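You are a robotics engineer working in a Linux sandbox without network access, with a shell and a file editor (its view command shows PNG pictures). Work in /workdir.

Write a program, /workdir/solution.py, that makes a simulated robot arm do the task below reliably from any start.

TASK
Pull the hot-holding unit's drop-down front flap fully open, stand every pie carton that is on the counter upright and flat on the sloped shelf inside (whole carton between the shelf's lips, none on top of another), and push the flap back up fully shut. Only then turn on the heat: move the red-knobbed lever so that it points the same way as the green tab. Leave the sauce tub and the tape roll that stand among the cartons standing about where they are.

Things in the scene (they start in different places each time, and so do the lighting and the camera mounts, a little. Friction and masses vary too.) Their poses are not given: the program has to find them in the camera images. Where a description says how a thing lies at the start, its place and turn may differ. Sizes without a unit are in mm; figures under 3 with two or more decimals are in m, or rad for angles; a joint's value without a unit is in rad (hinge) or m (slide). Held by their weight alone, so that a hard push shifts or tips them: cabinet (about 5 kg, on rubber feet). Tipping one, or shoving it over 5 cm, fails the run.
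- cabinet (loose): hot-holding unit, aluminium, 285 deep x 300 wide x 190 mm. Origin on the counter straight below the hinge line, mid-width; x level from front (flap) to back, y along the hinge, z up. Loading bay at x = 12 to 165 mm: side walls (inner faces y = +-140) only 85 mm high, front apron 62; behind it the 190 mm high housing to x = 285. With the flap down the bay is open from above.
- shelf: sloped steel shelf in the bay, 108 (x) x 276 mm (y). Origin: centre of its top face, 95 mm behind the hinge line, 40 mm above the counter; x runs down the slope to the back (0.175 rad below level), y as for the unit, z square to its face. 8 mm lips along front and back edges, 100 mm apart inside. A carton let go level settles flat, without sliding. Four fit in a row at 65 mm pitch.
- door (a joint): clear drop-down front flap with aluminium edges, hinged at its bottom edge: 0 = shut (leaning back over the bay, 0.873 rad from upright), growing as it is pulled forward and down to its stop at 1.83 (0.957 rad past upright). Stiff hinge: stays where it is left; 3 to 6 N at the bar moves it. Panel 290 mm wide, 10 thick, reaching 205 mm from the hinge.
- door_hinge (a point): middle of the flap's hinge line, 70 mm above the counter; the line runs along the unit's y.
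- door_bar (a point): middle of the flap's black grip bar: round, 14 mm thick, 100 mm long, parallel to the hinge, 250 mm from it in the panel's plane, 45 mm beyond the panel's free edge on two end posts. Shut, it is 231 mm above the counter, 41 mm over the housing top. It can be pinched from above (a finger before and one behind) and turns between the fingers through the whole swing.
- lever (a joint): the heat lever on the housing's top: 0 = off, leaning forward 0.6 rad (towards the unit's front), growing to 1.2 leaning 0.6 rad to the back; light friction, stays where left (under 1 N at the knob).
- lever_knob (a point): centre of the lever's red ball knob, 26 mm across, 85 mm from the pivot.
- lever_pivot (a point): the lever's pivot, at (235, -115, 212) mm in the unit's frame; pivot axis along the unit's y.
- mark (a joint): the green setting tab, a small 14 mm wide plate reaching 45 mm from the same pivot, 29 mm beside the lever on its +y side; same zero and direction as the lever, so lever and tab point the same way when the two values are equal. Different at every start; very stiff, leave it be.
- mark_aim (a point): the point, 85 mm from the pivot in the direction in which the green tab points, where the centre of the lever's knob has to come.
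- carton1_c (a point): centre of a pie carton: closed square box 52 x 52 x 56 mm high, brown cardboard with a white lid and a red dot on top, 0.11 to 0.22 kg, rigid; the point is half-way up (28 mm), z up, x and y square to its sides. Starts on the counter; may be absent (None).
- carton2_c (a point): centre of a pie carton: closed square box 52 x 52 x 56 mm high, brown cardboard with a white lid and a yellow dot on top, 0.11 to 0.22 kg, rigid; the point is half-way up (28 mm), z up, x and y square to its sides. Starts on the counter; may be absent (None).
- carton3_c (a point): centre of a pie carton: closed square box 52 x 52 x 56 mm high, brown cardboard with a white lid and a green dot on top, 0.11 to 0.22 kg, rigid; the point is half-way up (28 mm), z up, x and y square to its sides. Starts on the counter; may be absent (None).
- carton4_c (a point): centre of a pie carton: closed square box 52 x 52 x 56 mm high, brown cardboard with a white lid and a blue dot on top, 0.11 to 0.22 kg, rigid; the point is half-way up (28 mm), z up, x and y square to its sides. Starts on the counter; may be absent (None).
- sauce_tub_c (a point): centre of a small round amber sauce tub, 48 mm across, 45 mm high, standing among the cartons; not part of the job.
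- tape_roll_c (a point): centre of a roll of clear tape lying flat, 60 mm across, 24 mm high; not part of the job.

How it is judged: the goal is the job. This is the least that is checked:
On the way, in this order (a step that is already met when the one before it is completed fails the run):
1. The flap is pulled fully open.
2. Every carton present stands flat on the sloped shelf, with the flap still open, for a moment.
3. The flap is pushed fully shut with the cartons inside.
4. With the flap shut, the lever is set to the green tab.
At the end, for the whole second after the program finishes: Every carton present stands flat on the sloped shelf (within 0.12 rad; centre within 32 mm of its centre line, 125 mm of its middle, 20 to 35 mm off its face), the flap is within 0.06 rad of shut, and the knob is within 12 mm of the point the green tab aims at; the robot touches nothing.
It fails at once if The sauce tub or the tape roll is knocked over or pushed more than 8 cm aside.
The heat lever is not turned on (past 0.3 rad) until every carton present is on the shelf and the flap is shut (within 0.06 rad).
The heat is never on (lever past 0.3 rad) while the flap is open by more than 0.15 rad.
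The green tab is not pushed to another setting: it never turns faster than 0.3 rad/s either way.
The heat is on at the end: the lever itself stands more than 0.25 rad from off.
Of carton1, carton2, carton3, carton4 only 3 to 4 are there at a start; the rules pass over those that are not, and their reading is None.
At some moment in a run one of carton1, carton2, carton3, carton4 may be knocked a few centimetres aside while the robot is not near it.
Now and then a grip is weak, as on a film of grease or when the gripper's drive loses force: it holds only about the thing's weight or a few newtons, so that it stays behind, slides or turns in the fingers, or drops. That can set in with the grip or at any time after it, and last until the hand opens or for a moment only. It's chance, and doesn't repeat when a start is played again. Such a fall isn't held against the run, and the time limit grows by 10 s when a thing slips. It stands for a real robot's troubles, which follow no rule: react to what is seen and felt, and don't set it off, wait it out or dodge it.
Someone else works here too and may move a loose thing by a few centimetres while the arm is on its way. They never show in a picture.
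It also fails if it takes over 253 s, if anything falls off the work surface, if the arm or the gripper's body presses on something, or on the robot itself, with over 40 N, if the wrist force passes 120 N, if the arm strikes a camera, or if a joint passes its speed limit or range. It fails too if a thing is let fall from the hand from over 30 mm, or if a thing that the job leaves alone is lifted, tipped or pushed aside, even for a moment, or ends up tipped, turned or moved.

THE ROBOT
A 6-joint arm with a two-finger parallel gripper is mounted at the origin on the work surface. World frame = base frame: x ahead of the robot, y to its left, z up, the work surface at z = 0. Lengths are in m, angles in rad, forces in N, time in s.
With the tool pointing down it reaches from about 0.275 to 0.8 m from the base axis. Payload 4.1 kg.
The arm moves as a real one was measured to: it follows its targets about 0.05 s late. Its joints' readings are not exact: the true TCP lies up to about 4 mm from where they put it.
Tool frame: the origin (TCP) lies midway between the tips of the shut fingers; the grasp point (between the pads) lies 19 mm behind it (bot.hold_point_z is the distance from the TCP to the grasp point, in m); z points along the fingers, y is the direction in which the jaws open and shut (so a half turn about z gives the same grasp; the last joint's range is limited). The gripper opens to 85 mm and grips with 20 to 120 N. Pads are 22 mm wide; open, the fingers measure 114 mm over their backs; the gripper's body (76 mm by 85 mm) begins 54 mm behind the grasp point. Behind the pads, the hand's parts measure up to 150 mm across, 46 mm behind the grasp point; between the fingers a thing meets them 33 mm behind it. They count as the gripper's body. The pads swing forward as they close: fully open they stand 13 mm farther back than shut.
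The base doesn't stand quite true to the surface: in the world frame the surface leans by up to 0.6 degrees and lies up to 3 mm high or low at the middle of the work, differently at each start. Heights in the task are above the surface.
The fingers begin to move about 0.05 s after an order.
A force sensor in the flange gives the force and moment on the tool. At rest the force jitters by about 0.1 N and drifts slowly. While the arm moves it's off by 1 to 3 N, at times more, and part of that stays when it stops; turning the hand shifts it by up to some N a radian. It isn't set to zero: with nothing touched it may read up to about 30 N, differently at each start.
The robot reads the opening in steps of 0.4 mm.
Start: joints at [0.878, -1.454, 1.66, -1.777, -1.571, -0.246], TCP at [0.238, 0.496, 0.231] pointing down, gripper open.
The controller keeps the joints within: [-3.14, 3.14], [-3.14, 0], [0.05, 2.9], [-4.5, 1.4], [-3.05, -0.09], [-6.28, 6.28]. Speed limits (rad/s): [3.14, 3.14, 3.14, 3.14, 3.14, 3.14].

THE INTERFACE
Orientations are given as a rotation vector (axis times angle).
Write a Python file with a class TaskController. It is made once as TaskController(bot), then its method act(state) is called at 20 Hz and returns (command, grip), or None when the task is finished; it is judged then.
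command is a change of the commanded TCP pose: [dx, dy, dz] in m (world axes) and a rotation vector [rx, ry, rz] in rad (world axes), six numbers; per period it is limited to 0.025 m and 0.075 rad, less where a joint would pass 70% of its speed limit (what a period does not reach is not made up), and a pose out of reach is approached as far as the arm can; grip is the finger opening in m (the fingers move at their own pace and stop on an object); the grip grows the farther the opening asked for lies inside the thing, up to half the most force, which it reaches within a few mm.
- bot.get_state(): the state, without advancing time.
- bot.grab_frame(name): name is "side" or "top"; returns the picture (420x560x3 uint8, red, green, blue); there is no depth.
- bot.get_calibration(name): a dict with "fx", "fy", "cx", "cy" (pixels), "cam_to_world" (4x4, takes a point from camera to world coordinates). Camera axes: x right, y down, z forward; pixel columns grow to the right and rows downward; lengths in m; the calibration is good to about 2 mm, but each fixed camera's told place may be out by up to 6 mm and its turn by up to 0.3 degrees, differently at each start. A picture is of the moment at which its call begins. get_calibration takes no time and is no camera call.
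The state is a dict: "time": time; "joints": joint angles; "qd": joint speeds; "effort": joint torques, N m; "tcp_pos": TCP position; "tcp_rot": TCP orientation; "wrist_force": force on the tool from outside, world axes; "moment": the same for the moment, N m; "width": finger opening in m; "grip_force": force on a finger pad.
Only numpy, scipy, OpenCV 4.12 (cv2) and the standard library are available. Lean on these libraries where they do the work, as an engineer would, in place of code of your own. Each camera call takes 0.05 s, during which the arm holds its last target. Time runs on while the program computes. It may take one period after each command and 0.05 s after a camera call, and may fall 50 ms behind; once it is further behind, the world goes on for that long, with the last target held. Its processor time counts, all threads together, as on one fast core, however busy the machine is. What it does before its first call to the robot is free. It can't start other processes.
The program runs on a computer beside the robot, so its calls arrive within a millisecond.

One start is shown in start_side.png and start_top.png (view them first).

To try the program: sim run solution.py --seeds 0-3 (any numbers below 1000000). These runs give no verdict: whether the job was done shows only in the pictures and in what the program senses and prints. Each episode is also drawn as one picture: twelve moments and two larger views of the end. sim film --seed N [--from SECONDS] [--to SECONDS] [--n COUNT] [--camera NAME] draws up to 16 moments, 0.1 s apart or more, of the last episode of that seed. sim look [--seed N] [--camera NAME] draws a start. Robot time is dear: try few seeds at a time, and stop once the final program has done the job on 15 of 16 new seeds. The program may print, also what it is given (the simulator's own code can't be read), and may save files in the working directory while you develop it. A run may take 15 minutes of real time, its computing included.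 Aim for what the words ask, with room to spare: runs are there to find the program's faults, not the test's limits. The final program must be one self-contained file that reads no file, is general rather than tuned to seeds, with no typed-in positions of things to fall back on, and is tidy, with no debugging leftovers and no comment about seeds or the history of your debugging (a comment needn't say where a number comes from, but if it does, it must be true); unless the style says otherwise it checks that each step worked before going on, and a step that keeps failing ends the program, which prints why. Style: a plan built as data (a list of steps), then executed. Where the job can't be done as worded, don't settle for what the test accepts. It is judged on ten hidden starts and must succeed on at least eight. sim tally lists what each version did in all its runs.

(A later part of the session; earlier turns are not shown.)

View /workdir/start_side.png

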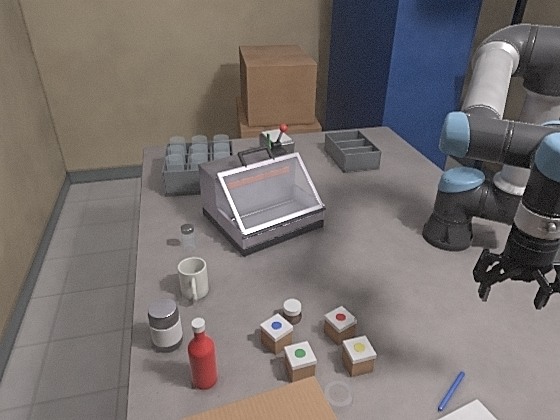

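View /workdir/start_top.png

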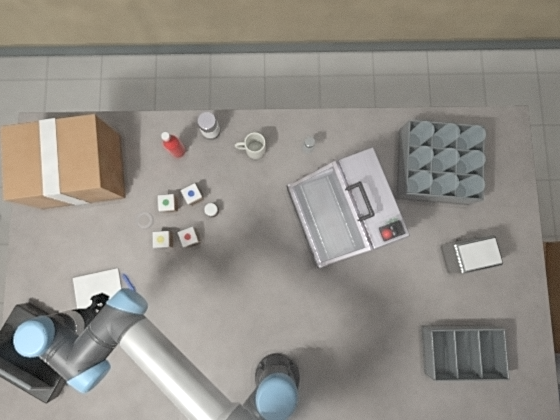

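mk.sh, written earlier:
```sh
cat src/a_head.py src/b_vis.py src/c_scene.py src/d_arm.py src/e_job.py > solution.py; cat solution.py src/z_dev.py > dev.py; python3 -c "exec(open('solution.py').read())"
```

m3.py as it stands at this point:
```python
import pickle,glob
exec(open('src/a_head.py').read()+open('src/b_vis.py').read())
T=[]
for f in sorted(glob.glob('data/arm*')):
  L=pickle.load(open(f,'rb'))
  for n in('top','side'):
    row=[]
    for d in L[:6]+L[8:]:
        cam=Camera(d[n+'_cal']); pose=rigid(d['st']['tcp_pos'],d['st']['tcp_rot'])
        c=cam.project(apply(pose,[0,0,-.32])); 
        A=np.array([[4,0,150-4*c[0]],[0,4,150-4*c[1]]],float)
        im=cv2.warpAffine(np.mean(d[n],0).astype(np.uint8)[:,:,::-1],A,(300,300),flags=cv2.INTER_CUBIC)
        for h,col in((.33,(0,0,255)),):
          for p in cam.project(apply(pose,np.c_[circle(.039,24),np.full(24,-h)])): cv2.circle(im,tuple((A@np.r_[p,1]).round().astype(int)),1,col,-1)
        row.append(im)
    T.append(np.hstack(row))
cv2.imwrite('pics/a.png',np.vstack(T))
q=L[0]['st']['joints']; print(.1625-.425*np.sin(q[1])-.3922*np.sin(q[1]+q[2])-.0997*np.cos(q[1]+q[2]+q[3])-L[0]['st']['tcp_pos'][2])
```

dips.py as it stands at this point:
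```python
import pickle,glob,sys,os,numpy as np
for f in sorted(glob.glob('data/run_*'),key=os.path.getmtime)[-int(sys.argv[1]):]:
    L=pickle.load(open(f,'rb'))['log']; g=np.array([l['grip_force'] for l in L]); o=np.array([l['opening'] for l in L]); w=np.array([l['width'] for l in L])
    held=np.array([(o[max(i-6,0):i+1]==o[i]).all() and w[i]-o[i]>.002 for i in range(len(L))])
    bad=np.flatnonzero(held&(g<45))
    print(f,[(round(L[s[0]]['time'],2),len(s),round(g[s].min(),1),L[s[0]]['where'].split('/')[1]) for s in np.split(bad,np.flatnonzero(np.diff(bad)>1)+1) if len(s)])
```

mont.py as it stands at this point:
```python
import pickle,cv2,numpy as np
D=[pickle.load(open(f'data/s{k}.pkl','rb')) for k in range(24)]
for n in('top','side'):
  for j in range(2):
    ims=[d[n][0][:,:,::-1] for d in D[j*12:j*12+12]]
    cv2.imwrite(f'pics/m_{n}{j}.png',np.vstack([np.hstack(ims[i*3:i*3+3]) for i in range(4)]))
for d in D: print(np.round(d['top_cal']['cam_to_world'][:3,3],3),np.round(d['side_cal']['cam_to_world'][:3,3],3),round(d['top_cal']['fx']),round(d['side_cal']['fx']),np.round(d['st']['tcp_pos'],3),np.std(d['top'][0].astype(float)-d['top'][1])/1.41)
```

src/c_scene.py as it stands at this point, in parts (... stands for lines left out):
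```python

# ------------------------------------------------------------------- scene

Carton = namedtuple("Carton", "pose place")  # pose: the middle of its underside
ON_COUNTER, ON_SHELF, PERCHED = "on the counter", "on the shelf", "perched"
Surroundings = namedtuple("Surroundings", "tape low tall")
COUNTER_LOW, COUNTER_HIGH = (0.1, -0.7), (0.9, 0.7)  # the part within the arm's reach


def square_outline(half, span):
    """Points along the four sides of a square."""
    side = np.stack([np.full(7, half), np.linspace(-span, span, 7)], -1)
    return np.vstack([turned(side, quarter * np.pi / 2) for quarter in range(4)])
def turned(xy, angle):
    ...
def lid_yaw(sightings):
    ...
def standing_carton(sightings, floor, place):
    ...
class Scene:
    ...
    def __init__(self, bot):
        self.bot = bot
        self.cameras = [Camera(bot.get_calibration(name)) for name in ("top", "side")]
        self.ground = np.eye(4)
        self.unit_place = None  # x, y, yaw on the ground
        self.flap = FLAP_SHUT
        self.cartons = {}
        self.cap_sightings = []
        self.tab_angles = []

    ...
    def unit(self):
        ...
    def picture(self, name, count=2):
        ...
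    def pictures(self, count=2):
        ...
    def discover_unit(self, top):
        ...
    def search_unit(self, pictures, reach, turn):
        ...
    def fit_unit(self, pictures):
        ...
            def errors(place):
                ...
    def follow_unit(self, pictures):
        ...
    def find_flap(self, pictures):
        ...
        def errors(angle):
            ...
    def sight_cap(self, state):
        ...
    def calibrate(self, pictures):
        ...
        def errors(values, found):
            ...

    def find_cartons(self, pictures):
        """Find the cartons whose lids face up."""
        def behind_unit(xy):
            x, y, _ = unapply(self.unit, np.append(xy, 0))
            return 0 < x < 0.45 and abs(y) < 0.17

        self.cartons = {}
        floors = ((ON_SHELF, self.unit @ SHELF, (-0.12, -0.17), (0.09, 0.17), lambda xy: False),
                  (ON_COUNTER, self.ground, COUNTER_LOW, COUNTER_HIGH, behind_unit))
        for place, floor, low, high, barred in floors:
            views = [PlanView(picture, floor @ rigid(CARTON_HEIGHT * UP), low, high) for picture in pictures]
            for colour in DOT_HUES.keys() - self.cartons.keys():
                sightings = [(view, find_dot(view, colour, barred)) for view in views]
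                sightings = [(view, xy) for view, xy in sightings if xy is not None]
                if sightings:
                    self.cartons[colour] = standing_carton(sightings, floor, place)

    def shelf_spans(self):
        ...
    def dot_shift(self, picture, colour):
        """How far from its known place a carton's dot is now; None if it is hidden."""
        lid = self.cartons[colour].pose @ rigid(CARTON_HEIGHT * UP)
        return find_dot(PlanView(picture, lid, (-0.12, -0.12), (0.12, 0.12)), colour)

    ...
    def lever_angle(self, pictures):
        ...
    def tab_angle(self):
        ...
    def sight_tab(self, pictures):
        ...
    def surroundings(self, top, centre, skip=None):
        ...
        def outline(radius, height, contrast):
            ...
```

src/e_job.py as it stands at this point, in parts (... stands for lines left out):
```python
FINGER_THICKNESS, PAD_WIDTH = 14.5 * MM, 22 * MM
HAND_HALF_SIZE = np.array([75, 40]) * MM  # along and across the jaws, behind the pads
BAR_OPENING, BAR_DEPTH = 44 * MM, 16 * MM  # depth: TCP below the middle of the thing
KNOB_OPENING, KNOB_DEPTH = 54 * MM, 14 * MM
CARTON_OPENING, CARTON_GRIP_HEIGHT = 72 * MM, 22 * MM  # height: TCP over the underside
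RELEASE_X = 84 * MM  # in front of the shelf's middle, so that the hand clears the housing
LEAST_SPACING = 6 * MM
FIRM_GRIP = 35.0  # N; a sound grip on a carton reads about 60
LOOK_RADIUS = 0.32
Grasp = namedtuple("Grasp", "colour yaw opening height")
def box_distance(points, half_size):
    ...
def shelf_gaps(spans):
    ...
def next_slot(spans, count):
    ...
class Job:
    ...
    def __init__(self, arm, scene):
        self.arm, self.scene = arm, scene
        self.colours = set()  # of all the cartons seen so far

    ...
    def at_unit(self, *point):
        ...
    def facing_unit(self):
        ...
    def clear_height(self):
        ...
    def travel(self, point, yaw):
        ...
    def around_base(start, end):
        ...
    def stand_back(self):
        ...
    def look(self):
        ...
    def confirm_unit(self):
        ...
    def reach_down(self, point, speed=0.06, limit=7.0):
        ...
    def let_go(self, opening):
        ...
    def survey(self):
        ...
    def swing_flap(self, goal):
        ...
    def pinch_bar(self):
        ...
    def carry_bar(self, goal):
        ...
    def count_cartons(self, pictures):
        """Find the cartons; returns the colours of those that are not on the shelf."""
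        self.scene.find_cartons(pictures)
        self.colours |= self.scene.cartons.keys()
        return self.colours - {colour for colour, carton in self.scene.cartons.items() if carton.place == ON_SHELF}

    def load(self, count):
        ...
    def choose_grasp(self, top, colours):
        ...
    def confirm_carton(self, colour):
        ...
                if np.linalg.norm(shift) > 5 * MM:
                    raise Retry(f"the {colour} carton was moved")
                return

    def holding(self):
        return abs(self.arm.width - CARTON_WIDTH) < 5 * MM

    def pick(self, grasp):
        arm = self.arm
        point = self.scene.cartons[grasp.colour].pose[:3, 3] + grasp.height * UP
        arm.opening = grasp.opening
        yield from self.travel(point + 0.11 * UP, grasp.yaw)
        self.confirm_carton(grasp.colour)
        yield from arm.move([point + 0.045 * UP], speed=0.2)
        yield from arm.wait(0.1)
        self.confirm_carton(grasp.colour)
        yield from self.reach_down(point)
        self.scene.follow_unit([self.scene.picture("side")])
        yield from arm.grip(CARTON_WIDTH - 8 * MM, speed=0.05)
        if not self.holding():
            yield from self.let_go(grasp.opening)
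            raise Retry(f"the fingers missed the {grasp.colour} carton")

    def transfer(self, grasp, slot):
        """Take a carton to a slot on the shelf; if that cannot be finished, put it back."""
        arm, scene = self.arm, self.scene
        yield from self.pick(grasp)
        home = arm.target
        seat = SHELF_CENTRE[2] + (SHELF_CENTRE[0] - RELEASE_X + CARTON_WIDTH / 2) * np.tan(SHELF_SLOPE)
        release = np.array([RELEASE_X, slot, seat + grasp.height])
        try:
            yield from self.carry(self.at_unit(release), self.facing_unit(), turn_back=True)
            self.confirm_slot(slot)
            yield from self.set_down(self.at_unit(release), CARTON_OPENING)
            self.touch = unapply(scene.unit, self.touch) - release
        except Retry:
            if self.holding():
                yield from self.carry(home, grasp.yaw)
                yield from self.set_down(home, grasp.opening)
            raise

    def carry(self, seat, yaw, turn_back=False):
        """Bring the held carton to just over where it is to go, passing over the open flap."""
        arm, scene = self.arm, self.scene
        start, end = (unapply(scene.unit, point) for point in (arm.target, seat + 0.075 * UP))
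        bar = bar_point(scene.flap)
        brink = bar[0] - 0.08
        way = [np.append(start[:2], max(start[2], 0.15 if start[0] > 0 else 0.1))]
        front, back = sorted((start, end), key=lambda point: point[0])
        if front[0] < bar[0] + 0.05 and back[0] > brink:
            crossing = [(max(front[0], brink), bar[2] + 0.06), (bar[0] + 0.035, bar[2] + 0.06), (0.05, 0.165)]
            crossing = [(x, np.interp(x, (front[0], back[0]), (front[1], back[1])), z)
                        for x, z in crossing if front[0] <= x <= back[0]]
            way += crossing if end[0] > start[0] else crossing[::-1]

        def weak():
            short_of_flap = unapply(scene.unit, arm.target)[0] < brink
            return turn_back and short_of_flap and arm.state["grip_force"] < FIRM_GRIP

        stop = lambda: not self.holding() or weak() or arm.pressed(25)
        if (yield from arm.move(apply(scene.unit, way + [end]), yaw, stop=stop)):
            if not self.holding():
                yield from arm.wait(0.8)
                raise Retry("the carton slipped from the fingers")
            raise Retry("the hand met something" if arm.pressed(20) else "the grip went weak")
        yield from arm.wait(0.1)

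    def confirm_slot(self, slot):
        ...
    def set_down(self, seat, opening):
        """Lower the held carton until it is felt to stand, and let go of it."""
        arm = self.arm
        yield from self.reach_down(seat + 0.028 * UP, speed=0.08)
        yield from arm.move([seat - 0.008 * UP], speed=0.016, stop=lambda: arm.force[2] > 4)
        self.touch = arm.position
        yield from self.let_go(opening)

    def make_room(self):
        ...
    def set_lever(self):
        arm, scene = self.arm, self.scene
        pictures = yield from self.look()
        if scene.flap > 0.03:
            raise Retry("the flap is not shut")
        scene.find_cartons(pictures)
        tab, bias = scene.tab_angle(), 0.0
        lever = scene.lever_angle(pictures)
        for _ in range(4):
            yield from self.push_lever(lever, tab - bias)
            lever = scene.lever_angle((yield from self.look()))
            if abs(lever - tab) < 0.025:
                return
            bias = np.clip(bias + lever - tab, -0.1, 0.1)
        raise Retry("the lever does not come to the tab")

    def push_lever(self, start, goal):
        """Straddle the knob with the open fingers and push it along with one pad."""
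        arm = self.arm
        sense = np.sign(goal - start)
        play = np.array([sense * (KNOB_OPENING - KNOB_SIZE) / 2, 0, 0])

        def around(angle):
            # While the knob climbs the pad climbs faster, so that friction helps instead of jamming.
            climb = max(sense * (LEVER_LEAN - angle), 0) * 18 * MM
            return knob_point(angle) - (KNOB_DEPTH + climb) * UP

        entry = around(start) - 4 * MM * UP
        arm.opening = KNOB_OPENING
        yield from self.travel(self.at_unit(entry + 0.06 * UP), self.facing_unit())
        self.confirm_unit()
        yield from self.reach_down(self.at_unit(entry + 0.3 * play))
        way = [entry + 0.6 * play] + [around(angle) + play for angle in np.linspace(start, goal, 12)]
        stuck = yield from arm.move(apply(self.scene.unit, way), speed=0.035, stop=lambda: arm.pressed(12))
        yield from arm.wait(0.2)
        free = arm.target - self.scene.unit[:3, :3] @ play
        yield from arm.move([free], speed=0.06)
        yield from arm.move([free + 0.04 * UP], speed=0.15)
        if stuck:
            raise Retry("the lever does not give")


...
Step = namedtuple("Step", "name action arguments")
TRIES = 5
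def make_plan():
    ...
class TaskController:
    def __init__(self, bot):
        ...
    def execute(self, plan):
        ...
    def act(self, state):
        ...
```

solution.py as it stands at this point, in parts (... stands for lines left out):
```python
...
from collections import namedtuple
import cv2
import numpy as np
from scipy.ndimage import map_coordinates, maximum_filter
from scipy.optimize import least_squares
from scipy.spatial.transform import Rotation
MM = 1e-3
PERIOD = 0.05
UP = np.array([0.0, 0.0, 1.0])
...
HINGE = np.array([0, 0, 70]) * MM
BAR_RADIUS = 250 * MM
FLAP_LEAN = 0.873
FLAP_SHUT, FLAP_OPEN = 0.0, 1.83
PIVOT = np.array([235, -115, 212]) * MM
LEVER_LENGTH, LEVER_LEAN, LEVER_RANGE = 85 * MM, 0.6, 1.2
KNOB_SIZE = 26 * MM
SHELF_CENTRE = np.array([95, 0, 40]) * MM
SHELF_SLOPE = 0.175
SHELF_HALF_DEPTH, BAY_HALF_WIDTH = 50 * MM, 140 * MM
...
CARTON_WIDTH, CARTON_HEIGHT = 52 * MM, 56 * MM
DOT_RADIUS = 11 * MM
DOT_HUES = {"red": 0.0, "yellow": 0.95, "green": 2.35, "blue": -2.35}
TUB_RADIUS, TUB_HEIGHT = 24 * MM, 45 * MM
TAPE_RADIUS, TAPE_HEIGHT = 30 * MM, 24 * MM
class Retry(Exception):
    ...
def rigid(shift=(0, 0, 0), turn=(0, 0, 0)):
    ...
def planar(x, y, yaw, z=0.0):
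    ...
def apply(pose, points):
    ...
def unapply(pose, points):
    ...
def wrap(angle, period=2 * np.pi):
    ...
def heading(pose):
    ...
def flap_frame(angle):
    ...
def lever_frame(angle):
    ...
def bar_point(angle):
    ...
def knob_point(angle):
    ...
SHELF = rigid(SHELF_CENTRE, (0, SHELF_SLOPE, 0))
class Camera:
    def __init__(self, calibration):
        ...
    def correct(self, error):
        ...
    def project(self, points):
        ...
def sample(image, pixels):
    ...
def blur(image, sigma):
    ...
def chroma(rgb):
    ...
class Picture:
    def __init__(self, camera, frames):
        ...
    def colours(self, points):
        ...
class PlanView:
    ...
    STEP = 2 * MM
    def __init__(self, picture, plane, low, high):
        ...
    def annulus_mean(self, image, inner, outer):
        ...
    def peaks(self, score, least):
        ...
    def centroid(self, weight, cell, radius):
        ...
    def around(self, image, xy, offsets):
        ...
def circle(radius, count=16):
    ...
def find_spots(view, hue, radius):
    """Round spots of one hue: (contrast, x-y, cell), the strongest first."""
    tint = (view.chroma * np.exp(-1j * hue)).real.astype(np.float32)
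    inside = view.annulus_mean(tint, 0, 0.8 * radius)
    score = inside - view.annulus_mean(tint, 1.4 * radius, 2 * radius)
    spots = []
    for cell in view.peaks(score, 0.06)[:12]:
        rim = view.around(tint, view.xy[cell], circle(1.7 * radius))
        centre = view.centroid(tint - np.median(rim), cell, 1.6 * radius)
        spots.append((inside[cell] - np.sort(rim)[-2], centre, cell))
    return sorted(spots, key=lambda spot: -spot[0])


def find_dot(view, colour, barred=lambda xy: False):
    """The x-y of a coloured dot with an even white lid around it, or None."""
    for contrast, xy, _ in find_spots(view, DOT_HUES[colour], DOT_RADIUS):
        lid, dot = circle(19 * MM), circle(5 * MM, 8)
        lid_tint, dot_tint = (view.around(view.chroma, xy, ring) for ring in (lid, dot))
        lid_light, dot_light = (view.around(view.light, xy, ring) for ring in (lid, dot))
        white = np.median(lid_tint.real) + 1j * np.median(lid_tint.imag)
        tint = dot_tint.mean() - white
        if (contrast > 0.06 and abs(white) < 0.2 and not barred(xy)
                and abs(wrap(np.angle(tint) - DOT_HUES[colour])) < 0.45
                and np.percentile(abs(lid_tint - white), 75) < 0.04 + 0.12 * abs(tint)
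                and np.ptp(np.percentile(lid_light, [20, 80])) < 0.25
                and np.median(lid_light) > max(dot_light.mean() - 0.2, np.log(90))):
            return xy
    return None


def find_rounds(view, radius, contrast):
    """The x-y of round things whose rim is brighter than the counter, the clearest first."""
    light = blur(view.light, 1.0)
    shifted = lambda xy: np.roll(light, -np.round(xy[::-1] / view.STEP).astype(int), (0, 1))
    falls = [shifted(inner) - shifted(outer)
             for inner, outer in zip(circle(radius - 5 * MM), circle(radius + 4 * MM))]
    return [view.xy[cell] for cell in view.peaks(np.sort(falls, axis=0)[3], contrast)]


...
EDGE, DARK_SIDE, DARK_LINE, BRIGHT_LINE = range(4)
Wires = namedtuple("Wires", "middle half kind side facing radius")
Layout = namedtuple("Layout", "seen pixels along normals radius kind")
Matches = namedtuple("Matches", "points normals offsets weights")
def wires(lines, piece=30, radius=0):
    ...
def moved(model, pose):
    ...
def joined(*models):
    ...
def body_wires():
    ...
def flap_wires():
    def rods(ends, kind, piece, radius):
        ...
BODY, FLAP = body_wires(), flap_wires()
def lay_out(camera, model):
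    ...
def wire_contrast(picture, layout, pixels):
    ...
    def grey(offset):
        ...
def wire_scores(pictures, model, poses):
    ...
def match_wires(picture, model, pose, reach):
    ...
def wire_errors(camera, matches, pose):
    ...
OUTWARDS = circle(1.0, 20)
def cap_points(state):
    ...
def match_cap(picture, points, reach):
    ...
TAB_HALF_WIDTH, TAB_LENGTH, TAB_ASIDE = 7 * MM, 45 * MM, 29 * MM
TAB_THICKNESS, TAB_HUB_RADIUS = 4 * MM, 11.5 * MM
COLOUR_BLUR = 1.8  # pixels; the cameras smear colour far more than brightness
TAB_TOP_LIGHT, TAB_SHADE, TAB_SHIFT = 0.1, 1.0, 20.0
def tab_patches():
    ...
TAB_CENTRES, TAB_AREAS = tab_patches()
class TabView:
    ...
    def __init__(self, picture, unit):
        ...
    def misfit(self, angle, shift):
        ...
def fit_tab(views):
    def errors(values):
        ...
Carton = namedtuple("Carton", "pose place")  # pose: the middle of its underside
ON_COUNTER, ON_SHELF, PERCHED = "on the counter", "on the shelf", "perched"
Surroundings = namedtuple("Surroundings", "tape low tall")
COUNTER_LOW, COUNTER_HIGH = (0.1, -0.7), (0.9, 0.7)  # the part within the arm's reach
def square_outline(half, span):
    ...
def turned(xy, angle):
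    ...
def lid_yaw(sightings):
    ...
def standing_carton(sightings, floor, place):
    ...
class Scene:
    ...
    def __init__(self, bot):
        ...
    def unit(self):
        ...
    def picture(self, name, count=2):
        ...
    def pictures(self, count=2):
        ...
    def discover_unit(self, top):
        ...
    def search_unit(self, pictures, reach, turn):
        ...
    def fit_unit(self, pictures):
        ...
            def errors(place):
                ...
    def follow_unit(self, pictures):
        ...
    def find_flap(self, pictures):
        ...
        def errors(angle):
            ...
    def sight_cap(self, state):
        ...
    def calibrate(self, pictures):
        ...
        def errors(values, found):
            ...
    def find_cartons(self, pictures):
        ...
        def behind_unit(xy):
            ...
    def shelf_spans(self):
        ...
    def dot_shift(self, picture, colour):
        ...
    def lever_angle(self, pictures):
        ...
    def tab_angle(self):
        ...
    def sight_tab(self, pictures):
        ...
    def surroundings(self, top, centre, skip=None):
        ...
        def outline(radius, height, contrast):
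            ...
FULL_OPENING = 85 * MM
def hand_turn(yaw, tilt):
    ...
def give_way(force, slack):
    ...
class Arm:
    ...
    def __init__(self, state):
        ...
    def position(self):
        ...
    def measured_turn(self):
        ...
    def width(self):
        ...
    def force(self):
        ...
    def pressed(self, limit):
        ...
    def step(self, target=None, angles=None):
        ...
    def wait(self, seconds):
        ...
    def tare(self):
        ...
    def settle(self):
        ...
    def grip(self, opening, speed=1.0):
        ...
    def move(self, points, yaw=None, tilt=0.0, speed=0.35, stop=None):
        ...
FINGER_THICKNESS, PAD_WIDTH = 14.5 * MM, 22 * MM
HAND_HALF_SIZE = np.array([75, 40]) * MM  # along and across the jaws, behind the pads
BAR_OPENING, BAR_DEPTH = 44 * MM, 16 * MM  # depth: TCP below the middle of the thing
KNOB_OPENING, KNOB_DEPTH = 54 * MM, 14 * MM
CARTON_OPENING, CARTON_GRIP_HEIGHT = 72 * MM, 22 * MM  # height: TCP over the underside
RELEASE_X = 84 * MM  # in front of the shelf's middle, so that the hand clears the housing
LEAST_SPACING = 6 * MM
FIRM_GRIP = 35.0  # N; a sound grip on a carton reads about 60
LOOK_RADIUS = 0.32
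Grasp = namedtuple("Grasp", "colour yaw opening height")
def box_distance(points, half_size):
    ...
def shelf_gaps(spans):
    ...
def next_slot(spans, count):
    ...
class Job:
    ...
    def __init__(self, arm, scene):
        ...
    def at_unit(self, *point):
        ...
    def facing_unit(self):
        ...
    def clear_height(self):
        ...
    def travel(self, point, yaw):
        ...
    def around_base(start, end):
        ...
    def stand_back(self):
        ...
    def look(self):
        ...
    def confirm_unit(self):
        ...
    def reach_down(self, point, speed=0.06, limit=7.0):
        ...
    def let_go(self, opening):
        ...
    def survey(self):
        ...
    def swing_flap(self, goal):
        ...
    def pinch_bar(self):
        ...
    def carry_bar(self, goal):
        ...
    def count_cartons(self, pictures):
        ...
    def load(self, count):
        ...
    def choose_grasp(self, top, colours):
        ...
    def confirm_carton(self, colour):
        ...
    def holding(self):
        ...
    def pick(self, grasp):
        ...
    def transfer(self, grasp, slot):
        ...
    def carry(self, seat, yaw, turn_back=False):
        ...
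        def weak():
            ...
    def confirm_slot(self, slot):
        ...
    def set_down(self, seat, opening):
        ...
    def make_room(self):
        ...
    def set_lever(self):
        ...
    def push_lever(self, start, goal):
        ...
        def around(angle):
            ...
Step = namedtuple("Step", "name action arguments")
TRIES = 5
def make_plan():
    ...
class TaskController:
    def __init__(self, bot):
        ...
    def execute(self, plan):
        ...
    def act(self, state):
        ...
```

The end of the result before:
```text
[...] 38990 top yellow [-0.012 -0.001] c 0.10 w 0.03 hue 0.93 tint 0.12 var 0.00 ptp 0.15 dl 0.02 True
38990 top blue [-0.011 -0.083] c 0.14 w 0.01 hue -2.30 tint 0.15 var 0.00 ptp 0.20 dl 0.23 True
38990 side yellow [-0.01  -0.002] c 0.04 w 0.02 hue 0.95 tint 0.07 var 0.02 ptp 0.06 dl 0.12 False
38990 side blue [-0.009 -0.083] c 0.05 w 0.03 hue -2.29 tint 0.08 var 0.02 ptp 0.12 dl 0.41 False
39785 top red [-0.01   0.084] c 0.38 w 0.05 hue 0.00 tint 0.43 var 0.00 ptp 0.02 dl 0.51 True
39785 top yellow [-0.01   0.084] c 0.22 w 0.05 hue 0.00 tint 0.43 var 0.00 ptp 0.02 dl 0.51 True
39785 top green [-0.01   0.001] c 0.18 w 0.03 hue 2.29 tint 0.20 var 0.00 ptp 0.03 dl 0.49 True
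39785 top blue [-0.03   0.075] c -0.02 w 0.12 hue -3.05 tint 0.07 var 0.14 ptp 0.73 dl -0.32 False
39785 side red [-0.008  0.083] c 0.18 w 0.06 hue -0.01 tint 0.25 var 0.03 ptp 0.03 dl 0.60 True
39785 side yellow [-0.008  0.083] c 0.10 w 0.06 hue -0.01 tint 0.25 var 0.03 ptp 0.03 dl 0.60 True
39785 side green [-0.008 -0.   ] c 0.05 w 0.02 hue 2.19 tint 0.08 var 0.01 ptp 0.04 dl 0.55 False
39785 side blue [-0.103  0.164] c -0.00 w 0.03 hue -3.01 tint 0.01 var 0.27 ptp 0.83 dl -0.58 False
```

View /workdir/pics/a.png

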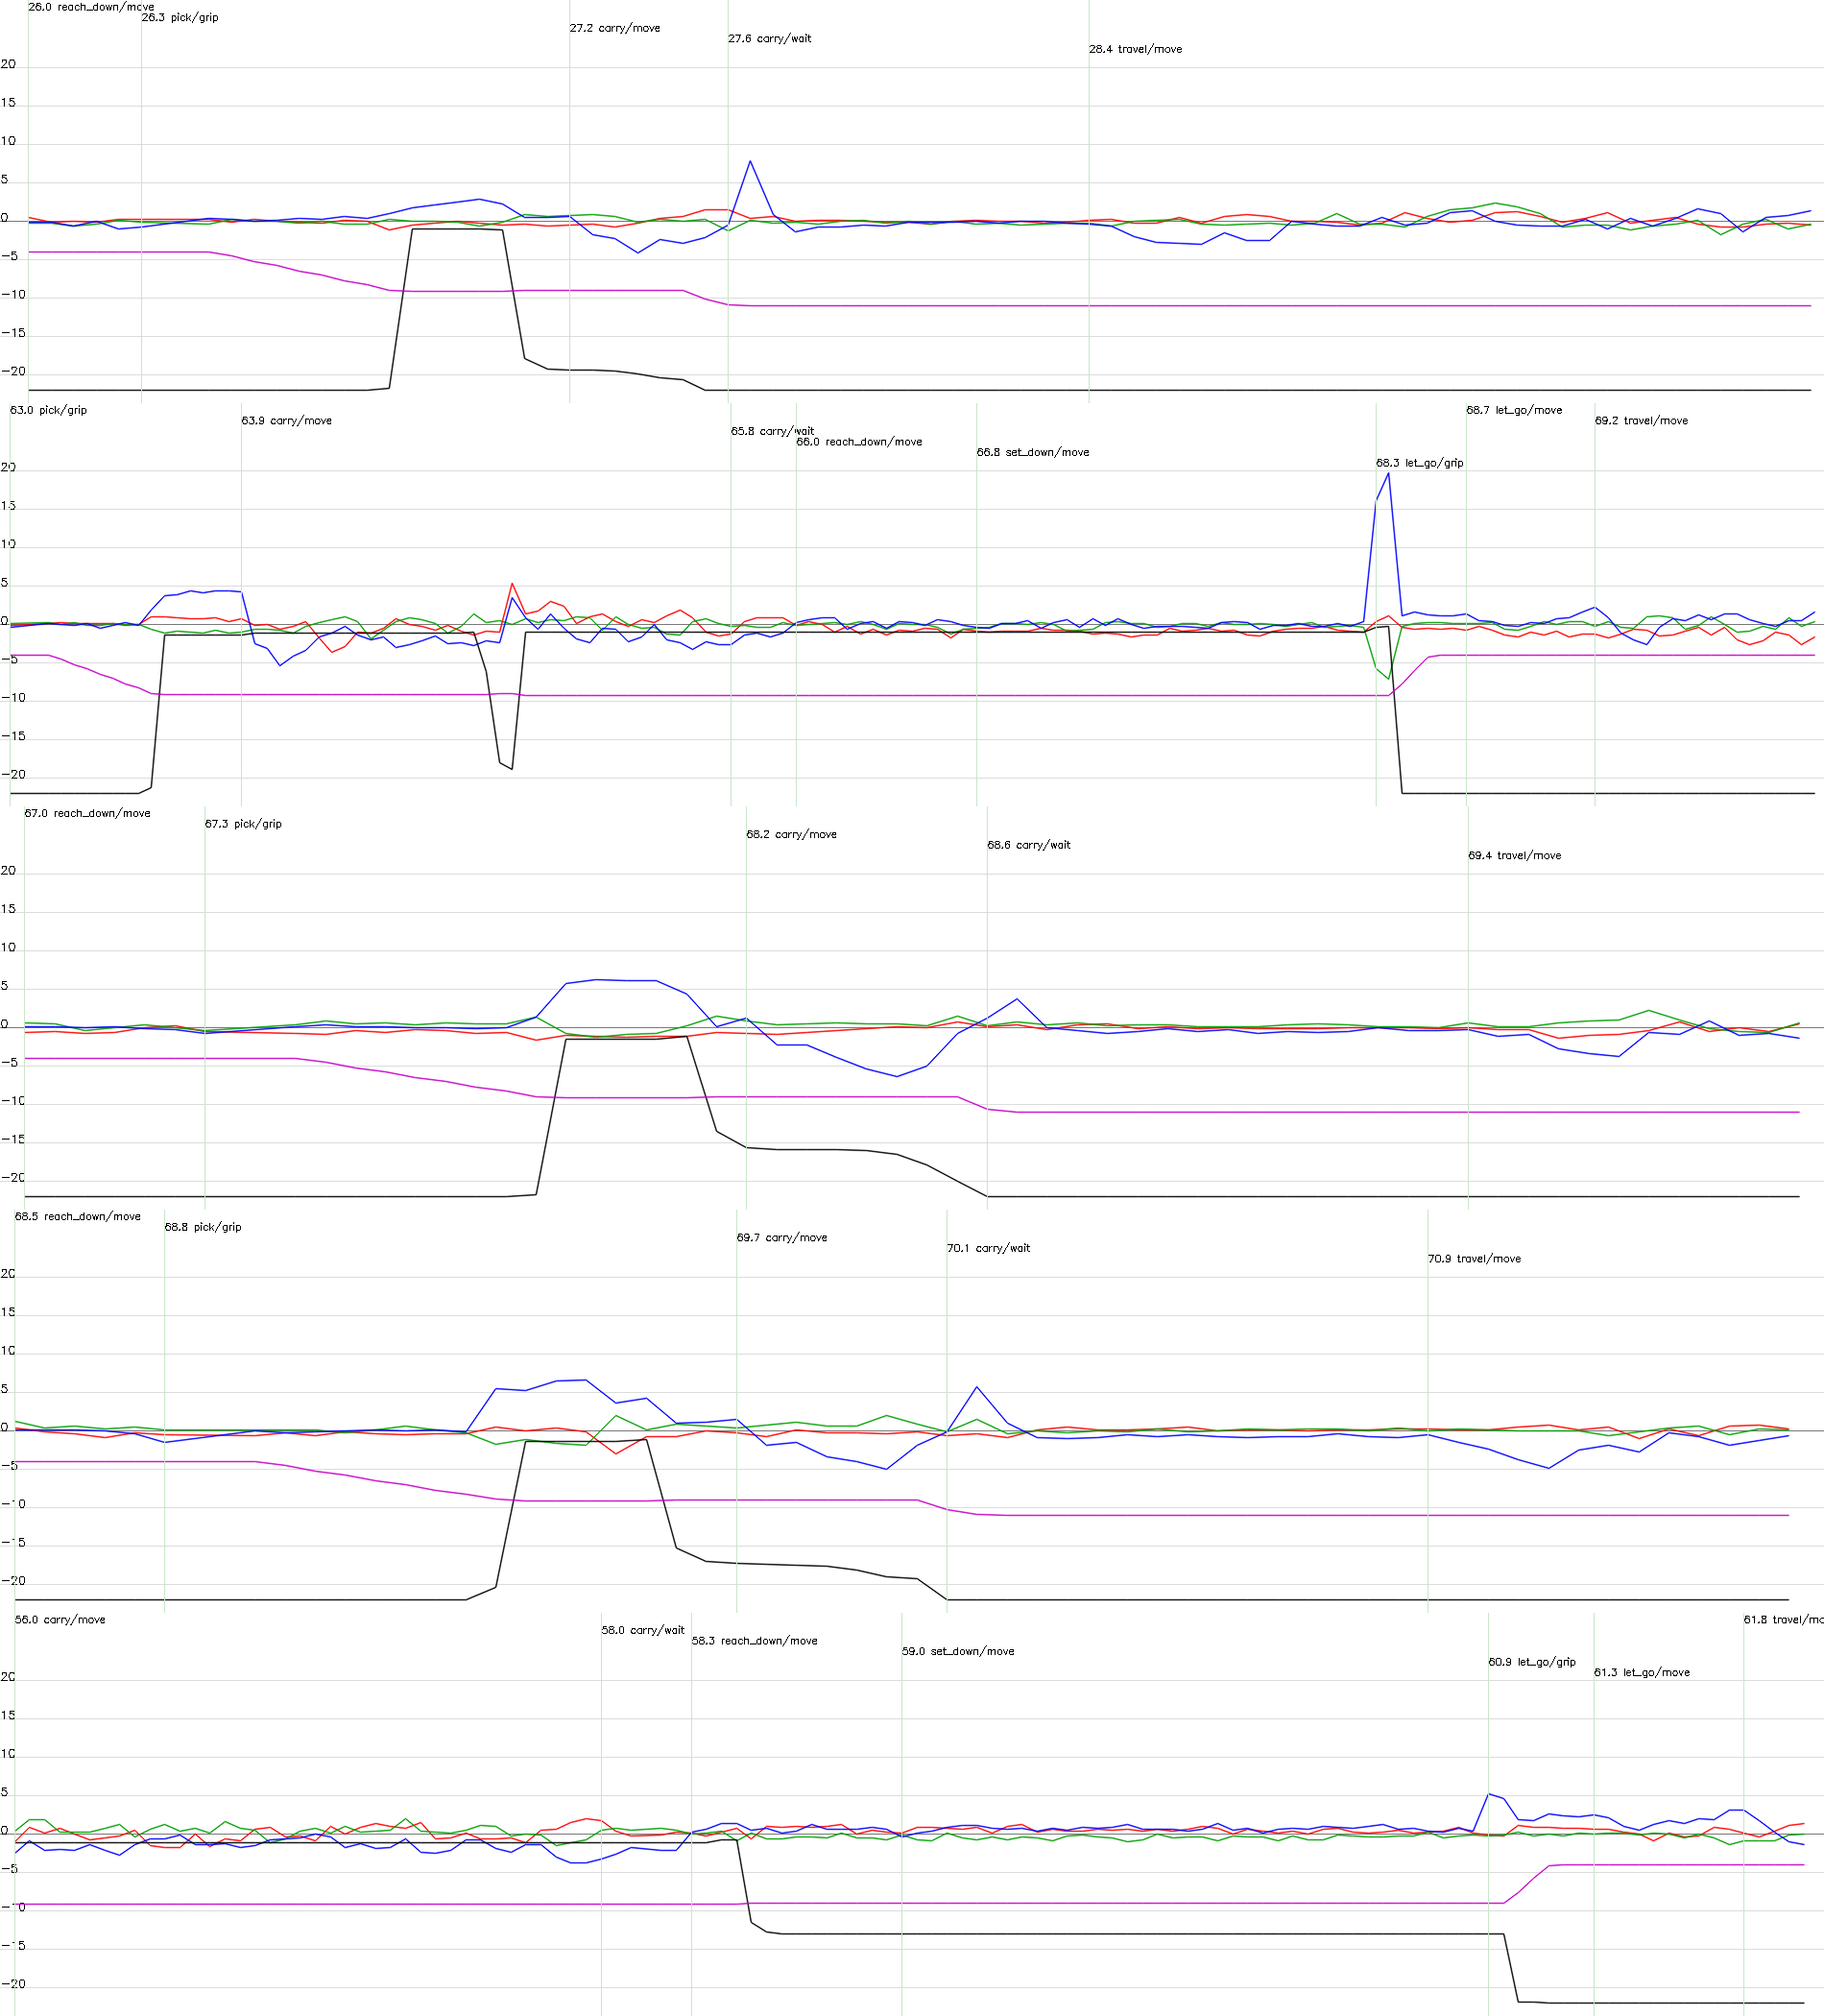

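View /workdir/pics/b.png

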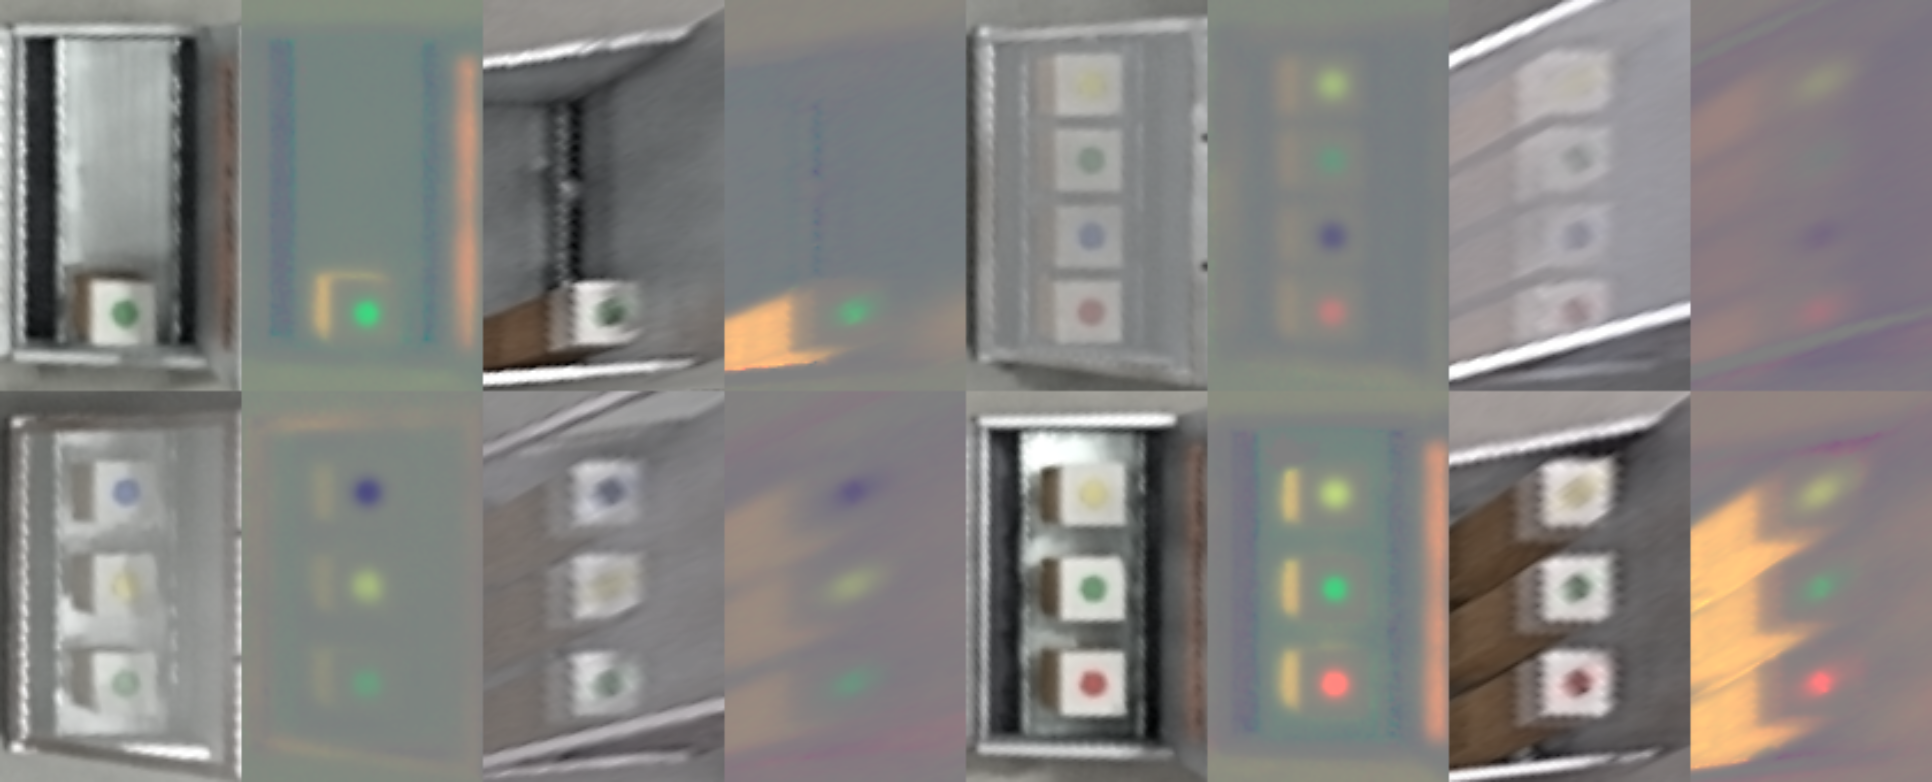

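```bash
cd /workdir; python3 - <<'E'
s=open('src/b_vis.py').read()
a=s.index("def find_dot"); b=s.index("def find_rounds")
s=s[:a]+'''def find_dot(view, colour, barred=lambda xy: False):
    """The x-y of a coloured dot with a white lid all around it, or None."""
    for contrast, xy, _ in find_spots(view, DOT_HUES[colour], DOT_RADIUS):
        lid, dot = circle(19 * MM), circle(5 * MM, 8)
        lid_tint, dot_tint = (view.around(view.chroma, xy, ring) for ring in (lid, dot))
        lid_light, dot_light = (view.around(view.light, xy, ring) for ring in (lid, dot))
        white = np.median(lid_tint.real) + 1j * np.median(lid_tint.imag)
        tint = dot_tint.mean() - white
        if (contrast > 0.035 and abs(white) < 0.15 and not barred(xy)
                and abs(wrap(np.angle(tint) - DOT_HUES[colour])) < 0.35
                and np.percentile(abs(lid_tint - white), 75) < 0.01 + 0.2 * abs(tint)
                and np.ptp(np.percentile(lid_light, [20, 80])) < min(0.15 + 3 * contrast, 0.7)
                and np.median(lid_light) > max(dot_light.mean() - 0.1, np.log(80))):
            return xy
    return None


'''+s[b:]
s=s.replace("view.peaks(score, 0.06)[:12]","view.peaks(score, 0.035)[:16]")
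open('src/b_vis.py','w').write(s)
E
sh mk.sh; cat > t9.py <<'E'
import pickle,glob,sys
exec(open('solution.py').read())
class Bot:
    def __init__(s,cal): s.cal=cal
    def get_calibration(s,n): return s.cal[n]
def load(R,l):
    sc=Scene(Bot(R['cal']))
    for c,p in zip(sc.cameras,l['cams']): c.pose=p
    sc.ground=l['ground']; sc.unit_place=l['place']; sc.flap=l['flap']
    return sc,[Picture(c,[r]) for c,r in zip(sc.cameras,l['rgb'])]
if __name__=='__main__':
  for f in sorted(glob.glob('data/run_*')):
    R=pickle.load(open(f,'rb')); out=[]; lt=-9
    for l in R['looks'][1:16]:
        if l['t']-lt<2: continue
        lt=l['t']; sc,P=load(R,l); sc.find_cartons(P[:1]); a=sc.cartons; sc.find_cartons(P[1:]); b=sc.cartons
        o=''
        for k in DOT_HUES:
            if k in a and k in b: o+=(k[0].upper() if a[k].place==ON_SHELF else k[0]) if np.linalg.norm(a[k].pose[:3,3]-b[k].pose[:3,3])<.007 else '!%s%s'%(a[k].pose[:2,3].round(3),b[k].pose[:2,3].round(3))
            elif k in a: o+='t'
            elif k in b: o+='s%s'%b[k].pose[:2,3].round(2)
            else: o+='-'
        out.append(o)
    print(f[9:-4],*out)
E
python3 t9.py; python3 - <<'E'
import pickle
exec(open('solution.py').read())
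for k in range(24):
    d=pickle.load(open(f'data/s{k}.pkl','rb')); P=[Picture(Camera(d[n+'_cal']),d[n][:2]) for n in('top','side')]
    V=[PlanView(p,planar(0,0,0,.056),COUNTER_LOW,COUNTER_HIGH) for p in P]; o=''
    for c in DOT_HUES:
        a,b=[find_dot(v,c) for v in V]; o+='-' if a is None and b is None else c[0] if a is not None and b is not None and np.linalg.norm(a-b)<.02 else f'[{c} {a} {b}]'
    print(o,end=' ')
E
```

```text
38662 r-gb r-Gb R-Gb R-GB R-tB R-tB
38990 -ygb s[0.41 0.44]yGb s[0.41 0.44]tGb s[0.41 0.44]YGB s[0.41 0.44]YtB s[0.41 0.44]YtB
39384 rygb rygb Rygb RyGb RyGB RYGB RttB RttB
39395 rygb rygb rygB rtgB rYGB RYGB RttB RttB
39509 -ygb -ygb -Ygb -YGb -YGB -Ytt -Ytt -Ytt
39573 rygb ryGb ryGb ryGb ryGb ryGb
39602 rygb rygb Rygb RyGb RYGb RYGB RttB RttB
39785 ryg- ryg- Ryg- RyG- RYG- RYt- RYt- RYt-
40988 rygb Rygb RygB RyGB RyGB RYGB tYtB tYtB
41996 rygb rygB rYgB RYgB RYgB RYGB RttB RttB RttB
42699 rygb rygb rygB ryGB ryGB rYGB RYGB RttB RttB
43087 rygb Rygb RygB RytB RYtB tttt tttt tttt tttt
-ygb rygb rygb ry-b rygb rygb -ygb -ygb ry-b rygb rygb r-gb rygb rygb rygb [red None [0.40666701 0.43976151]]ygb ryg- rygb rygb ryg- r-gb rygb r-gb ry-b
```

```bash
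cd /workdir; python3 - <<'E'
s=open('src/b_vis.py').read()
s=s.replace("def find_dot(view, colour, barred=lambda xy: False):","def find_dot(view, colour, least=0.06, barred=lambda xy: False):").replace("if (contrast > 0.035 and","if (contrast > least and")
open('src/b_vis.py','w').write(s)
s=open('src/c_scene.py').read()
s=s.replace('''        floors = ((ON_SHELF, self.unit @ SHELF, (-0.12, -0.17), (0.09, 0.17), lambda xy: False),
                  (ON_COUNTER, self.ground, COUNTER_LOW, COUNTER_HIGH, behind_unit))
        for place, floor, low, high, barred in floors:''','''        floors = ((ON_SHELF, self.unit @ SHELF, (-0.12, -0.17), (0.09, 0.17), {"least": FAINT_DOT}),
                  (ON_COUNTER, self.ground, COUNTER_LOW, COUNTER_HIGH, {"barred": behind_unit}))
        for place, floor, low, high, options in floors:''')
s=s.replace('''find_dot(view, colour, barred)) for view in views]
''','''find_dot(view, colour, **options)) for view in views]
                if sightings[0][1] is not None:
                    self.colours.add(colour)
''').replace("                if sightings:\n                    self.cartons","                if sightings and colour in self.colours:\n                    self.cartons")
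s=s.replace("        self.cartons = {}\n        self.cap","        self.colours = set()  # of all the cartons that the top camera has seen so far\n        self.cartons = {}\n        self.cap")
s=s.replace("(0.12, 0.12)), colour)","(0.12, 0.12)), colour, FAINT_DOT)")
s=s.replace("COUNTER_LOW, COUNTER_HIGH = ","FAINT_DOT = 0.035  # contrast of a dot seen at a slant, in glare or through the flap\nCOUNTER_LOW, COUNTER_HIGH = ")
open('src/c_scene.py','w').write(s)
s=open('src/e_job.py').read()
s=s.replace("        self.colours = set()  # of all the cartons seen so far\n","").replace("        self.colours |= self.scene.cartons.keys()\n","").replace("self.colours","self.scene.colours").replace("len(self.scene.colours - waiting)","len(scene.colours - waiting)")
s=s.replace('''        yield from arm.move([point + 0.045 * UP], speed=0.2)
        yield from arm.wait(0.1)
        self.confirm_carton(grasp.colour)
        yield from self.reach_down(point)
''','''        yield from arm.move([point + 0.05 * UP], speed=0.2)
        yield from self.reach_down(point)
''')
s=s.replace('''        if not self.holding():
            yield from self.let_go(grasp.opening)
            raise Retry(f"the fingers missed the {grasp.colour} carton")
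''','''        if not self.holding() or self.weak():
            yield from self.let_go(grasp.opening)
            raise Retry(f"the fingers got no firm hold of the {grasp.colour} carton")
''')
s=s.replace("    def pick(self","    def weak(self):\n        return self.arm.state[\"grip_force\"] < FIRM_GRIP\n\n    def pick(self")
s=s.replace('''                yield from self.carry(home, grasp.yaw)
''','''                if np.linalg.norm((arm.target - home)[:2]) > 3 * MM:
                    yield from self.carry(home, grasp.yaw)
''')
s=s.replace('''        def weak():
            short_of_flap = unapply(scene.unit, arm.target)[0] < brink
            return turn_back and short_of_flap and arm.state["grip_force"] < FIRM_GRIP

        stop = lambda: not self.holding() or weak() or arm.pressed(25)
''','''        def stop():
            x, _, z = unapply(scene.unit, arm.target)
            near_counter = x < brink or (x < 0 and z < 0.12)
            return not self.holding() or arm.pressed(25) or (turn_back and near_counter and self.weak())

''')
s=s.replace('''        yield from self.reach_down(seat + 0.028 * UP, speed=0.08)
''','''        if arm.target[2] > seat[2] + 0.028:
            yield from self.reach_down(seat + 0.028 * UP, speed=0.08)
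''')
a=s.index("        tab, bias ="); b=s.index("    def push_lever")
s=s[:a]+'''        tab, lever = scene.tab_angle(), scene.lever_angle(pictures)
        overshoot = 0.02
        for _ in range(3):
            if abs(lever - tab) < 0.03:
                return
            sense = np.sign(tab - lever)
            yield from self.push_lever(lever, tab - sense * overshoot, sense)
            lever = scene.lever_angle((yield from self.look()))
            overshoot = np.clip(overshoot + sense * (lever - tab), -0.06, 0.06)
        if abs(lever - tab) > 0.05:
            raise Retry("the lever does not come to the tab")

'''+s[b:]
s=s.replace("def push_lever(self, start, goal):","def push_lever(self, start, goal, sense):").replace("        sense = np.sign(goal - start)\n        play","        play")
open('src/e_job.py','w').write(s)
E
cat > src/y_drop.py <<'E'

_TD=TaskController
DROPS=[[1.0,.6,1.9,1.3],[.8,1.6,.5,2.1],[1.3,.7,1.75,.9],[.9,1.45,.65,2.4]]
class TaskController(_TD):
    n=0; since=None; fired=False
    def act(s,st):
        s.job.weak=lambda: False
        r=_TD.act(s,st)
        if r is None: return r
        w=s.log[-1]['where']; D=DROPS[int(s.id)%len(DROPS)]
        if 'transfer/carry' in w and s.since is None: s.since=s.t; s.fired=False
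        if 'transfer' not in w and s.since is not None: s.since=None; s.n+=1
        if s.since is not None and s.n<len(D) and D[s.n]<=s.t-s.since<D[s.n]+.25:
            if not s.fired: print('%.1f DROP at'%s.t,unapply(s.job.scene.unit,st['tcp_pos']).round(3)); s.fired=True
            return r[0],.055
        return r
E
sed -i 's/^python3 -c.*//; s/; python3 -c/; cat dev.py src\/y_drop.py > drop.py; python3 -c/' mk.sh; sh mk.sh; mkdir -p data/old; cp data/run_* data/old/; time sim run drop.py --seeds 20-23
```

```text
seed 20: ran (50.13 s, 2.33 s of it while the program computed)
  peaks (forces smoothed over 0.04 s; joint_speed as a share of its limit): {'wrist_N': 16.22, 'joint_speed': 0.47}; upsets: ['carton1 was moved 26 mm at 22.8 s']
  printed:
    id 40927
    0.2 b(383,251,-0.27) g(499,332,0.15) r(597,302,0.42) slot 0 touch 0.0
    7.5 flap 0.107 [ 0.47   -0.1284 -1.2441]
    20.7 flap 1.834 [ 0.467  -0.1298 -1.2254]
    20.7 b(385,254,-0.27) g(500,335,0.13) r(598,304,0.41) slot 0 touch 0.0
    26.7 DROP at [-0.297  0.059  0.251]
    27.9 s, load carton 1: the carton slipped from the fingers
    29.1 g(500,335,0.14) r(576,320,0.41) slot 83 touch 0.0
    36.1 DROP at [-0.125  0.16   0.251]
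    37.3 s, load carton 1: the carton slipped from the fingers
    39.1 g(500,335,0.13) slot 83 touch 0.0
    45.2 DROP at [-0.36   0.175  0.182]
    46.4 s, load carton 1: the carton slipped from the fingers
    47.7 slot 83 touch 0.0
    47.7 s, load carton 1: no sight of the lid of the blue or green or red carton
    47.7 s, load carton 1: no sight of the lid of the blue or green or red carton
    Stopped: could not load carton 1 in 5 tries.
seed 21: ran (53.98 s, 2.88 s of it while the program computed)
  peaks (forces smoothed over 0.04 s; joint_speed as a share of its limit): {'wrist_N': 14.63, 'joint_speed': 0.42}; upsets: ['carton1 knocked at 37.6 s']
  printed:
    id 42856
    0.2 b(542,309,-0.09) g(632,276,0.27) r(474,223,-0.52) slot 0 touch 0.0
    7.8 flap 0.066 [ 0.4895 -0.1286 -1.3294]
    21.3 flap 1.835 [ 0.4914 -0.1303 -1.3297]
    21.3 b(535,299,-0.09) g(625,267,0.27) r(467,213,-0.52) slot 0 touch 0.0
    27.5 DROP at [-0.255  0.063  0.273]
    28.7 s, load carton 1: the carton slipped from the fingers
    30.2 b(535,299,-0.08) g(628,279,0.06) slot 83 touch 0.0
    36.3 DROP at [-0.328  0.218  0.179]
    37.5 s, load carton 1: the carton slipped from the fingers
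    39.1 b(535,299,-0.09) slot 83 touch 0.0
    46.2 DROP at [0.003 0.093 0.188]
    50.9 slot 83 touch 24.3
    50.9 s, load carton 1: no sight of the lid of the blue or green or red carton
    50.9 s, load carton 1: no sight of the lid of the blue or green or red carton
    50.9 s, load carton 1: no sight of the lid of the blue or green or red carton
    Stopped: could not load carton 1 in 5 tries.
seed 22: ran (66.1 s, 3.25 s of it while the program computed)
  peaks (forces smoothed over 0.04 s; joint_speed as a share of its limit): {'wrist_N': 15.6, 'joint_speed': 0.42}
  printed:
    id 39472
    0.2 b(660,265,0.41) g(405,413,0.24) r(554,370,0.37) y(464,247,-0.46) slot 0 touch 0.0
    7.7 flap 0.076 [ 0.4873 -0.1465 -1.1864]
    21.0 flap 1.833 [ 0.4862 -0.1457 -1.1909]
    21.0 b(661,266,0.41) g(405,414,0.25) r(555,371,0.38) y(465,247,-0.45) slot 0 touch 0.0
    27.3 DROP at [-0.268  0.12   0.27 ]
    28.5 s, load carton 1: the carton slipped from the fingers
    29.9 b(661,266,0.42) g(405,414,0.25) r(555,371,0.38) slot 100 touch 0.0
    36.9 DROP at [-0.305  0.308  0.168]
    38.1 s, load carton 1: the carton slipped from the fingers
    39.8 g(405,414,0.25) r(555,371,0.38) slot 100 touch 0.0
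    46.4 s, load carton 1: the carton slipped from the fingers
    48.7 g(405,414,0.25) r(555,372,0.37) slot 100 touch 0.0
    55.5 DROP at [-0.207  0.184  0.273]
    56.6 s, load carton 1: the carton slipped from the fingers
    58.3 g(405,414,0.25) slot 100 touch 0.0
    64.7 s, load carton 1: the carton slipped from the fingers
    Stopped: could not load carton 1 in 5 tries.
seed 23: ran (50.88 s, 2.33 s of it while the program computed)
  peaks (forces smoothed over 0.04 s; joint_speed as a share of its limit): {'wrist_N': 15.89, 'joint_speed': 0.37}; upsets: ['carton1 was moved 27 mm at 1.4 s', 'carton4 knocked at 30.6 s']
  printed:
    id 40289
    0.2 b(475,239,0.07) r(440,393,-0.16) y(578,364,-0.31) slot 0 touch 0.0
    7.5 flap 0.063 [ 0.5051 -0.0826 -1.3301]
    7.5 flap 0.054 [ 0.5031 -0.0826 -1.3256]
    21.0 flap 1.834 [ 0.5031 -0.0826 -1.3256]
    21.0 b(473,241,0.08) r(459,411,-0.15) y(575,366,-0.31) slot 0 touch 0.0
    27.1 DROP at [-0.292  0.052  0.237]
    28.3 s, load carton 1: the carton slipped from the fingers
    29.6 r(459,411,-0.15) y(575,366,-0.31) slot 83 touch 0.0
    36.6 DROP at [-0.087  0.115  0.232]
    37.8 s, load carton 1: the carton slipped from the fingers
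    39.9 r(459,411,-0.15) slot 83 touch 0.0
    45.6 DROP at [-0.461  0.077  0.124]
    46.9 s, load carton 1: the carton slipped from the fingers
    48.4 slot 83 touch 0.0
    48.4 s, load carton 1: no sight of the lid of the blue or red or yellow carton
    48.4 s, load carton 1: no sight of the lid of the blue or red or yellow carton
    Stopped: could not load carton 1 in 5 tries.
seed 20 drawn, picture: /workdir/pics/film_46_20.png
seed 21 drawn, picture: /workdir/pics/film_46_21.png
seed 22 drawn, picture: /workdir/pics/film_46_22.png
seed 23 drawn, picture: /workdir/pics/film_46_23.png
4 run

real	2m20.072s
user	0m0.023s
sys	0m0.011s
```

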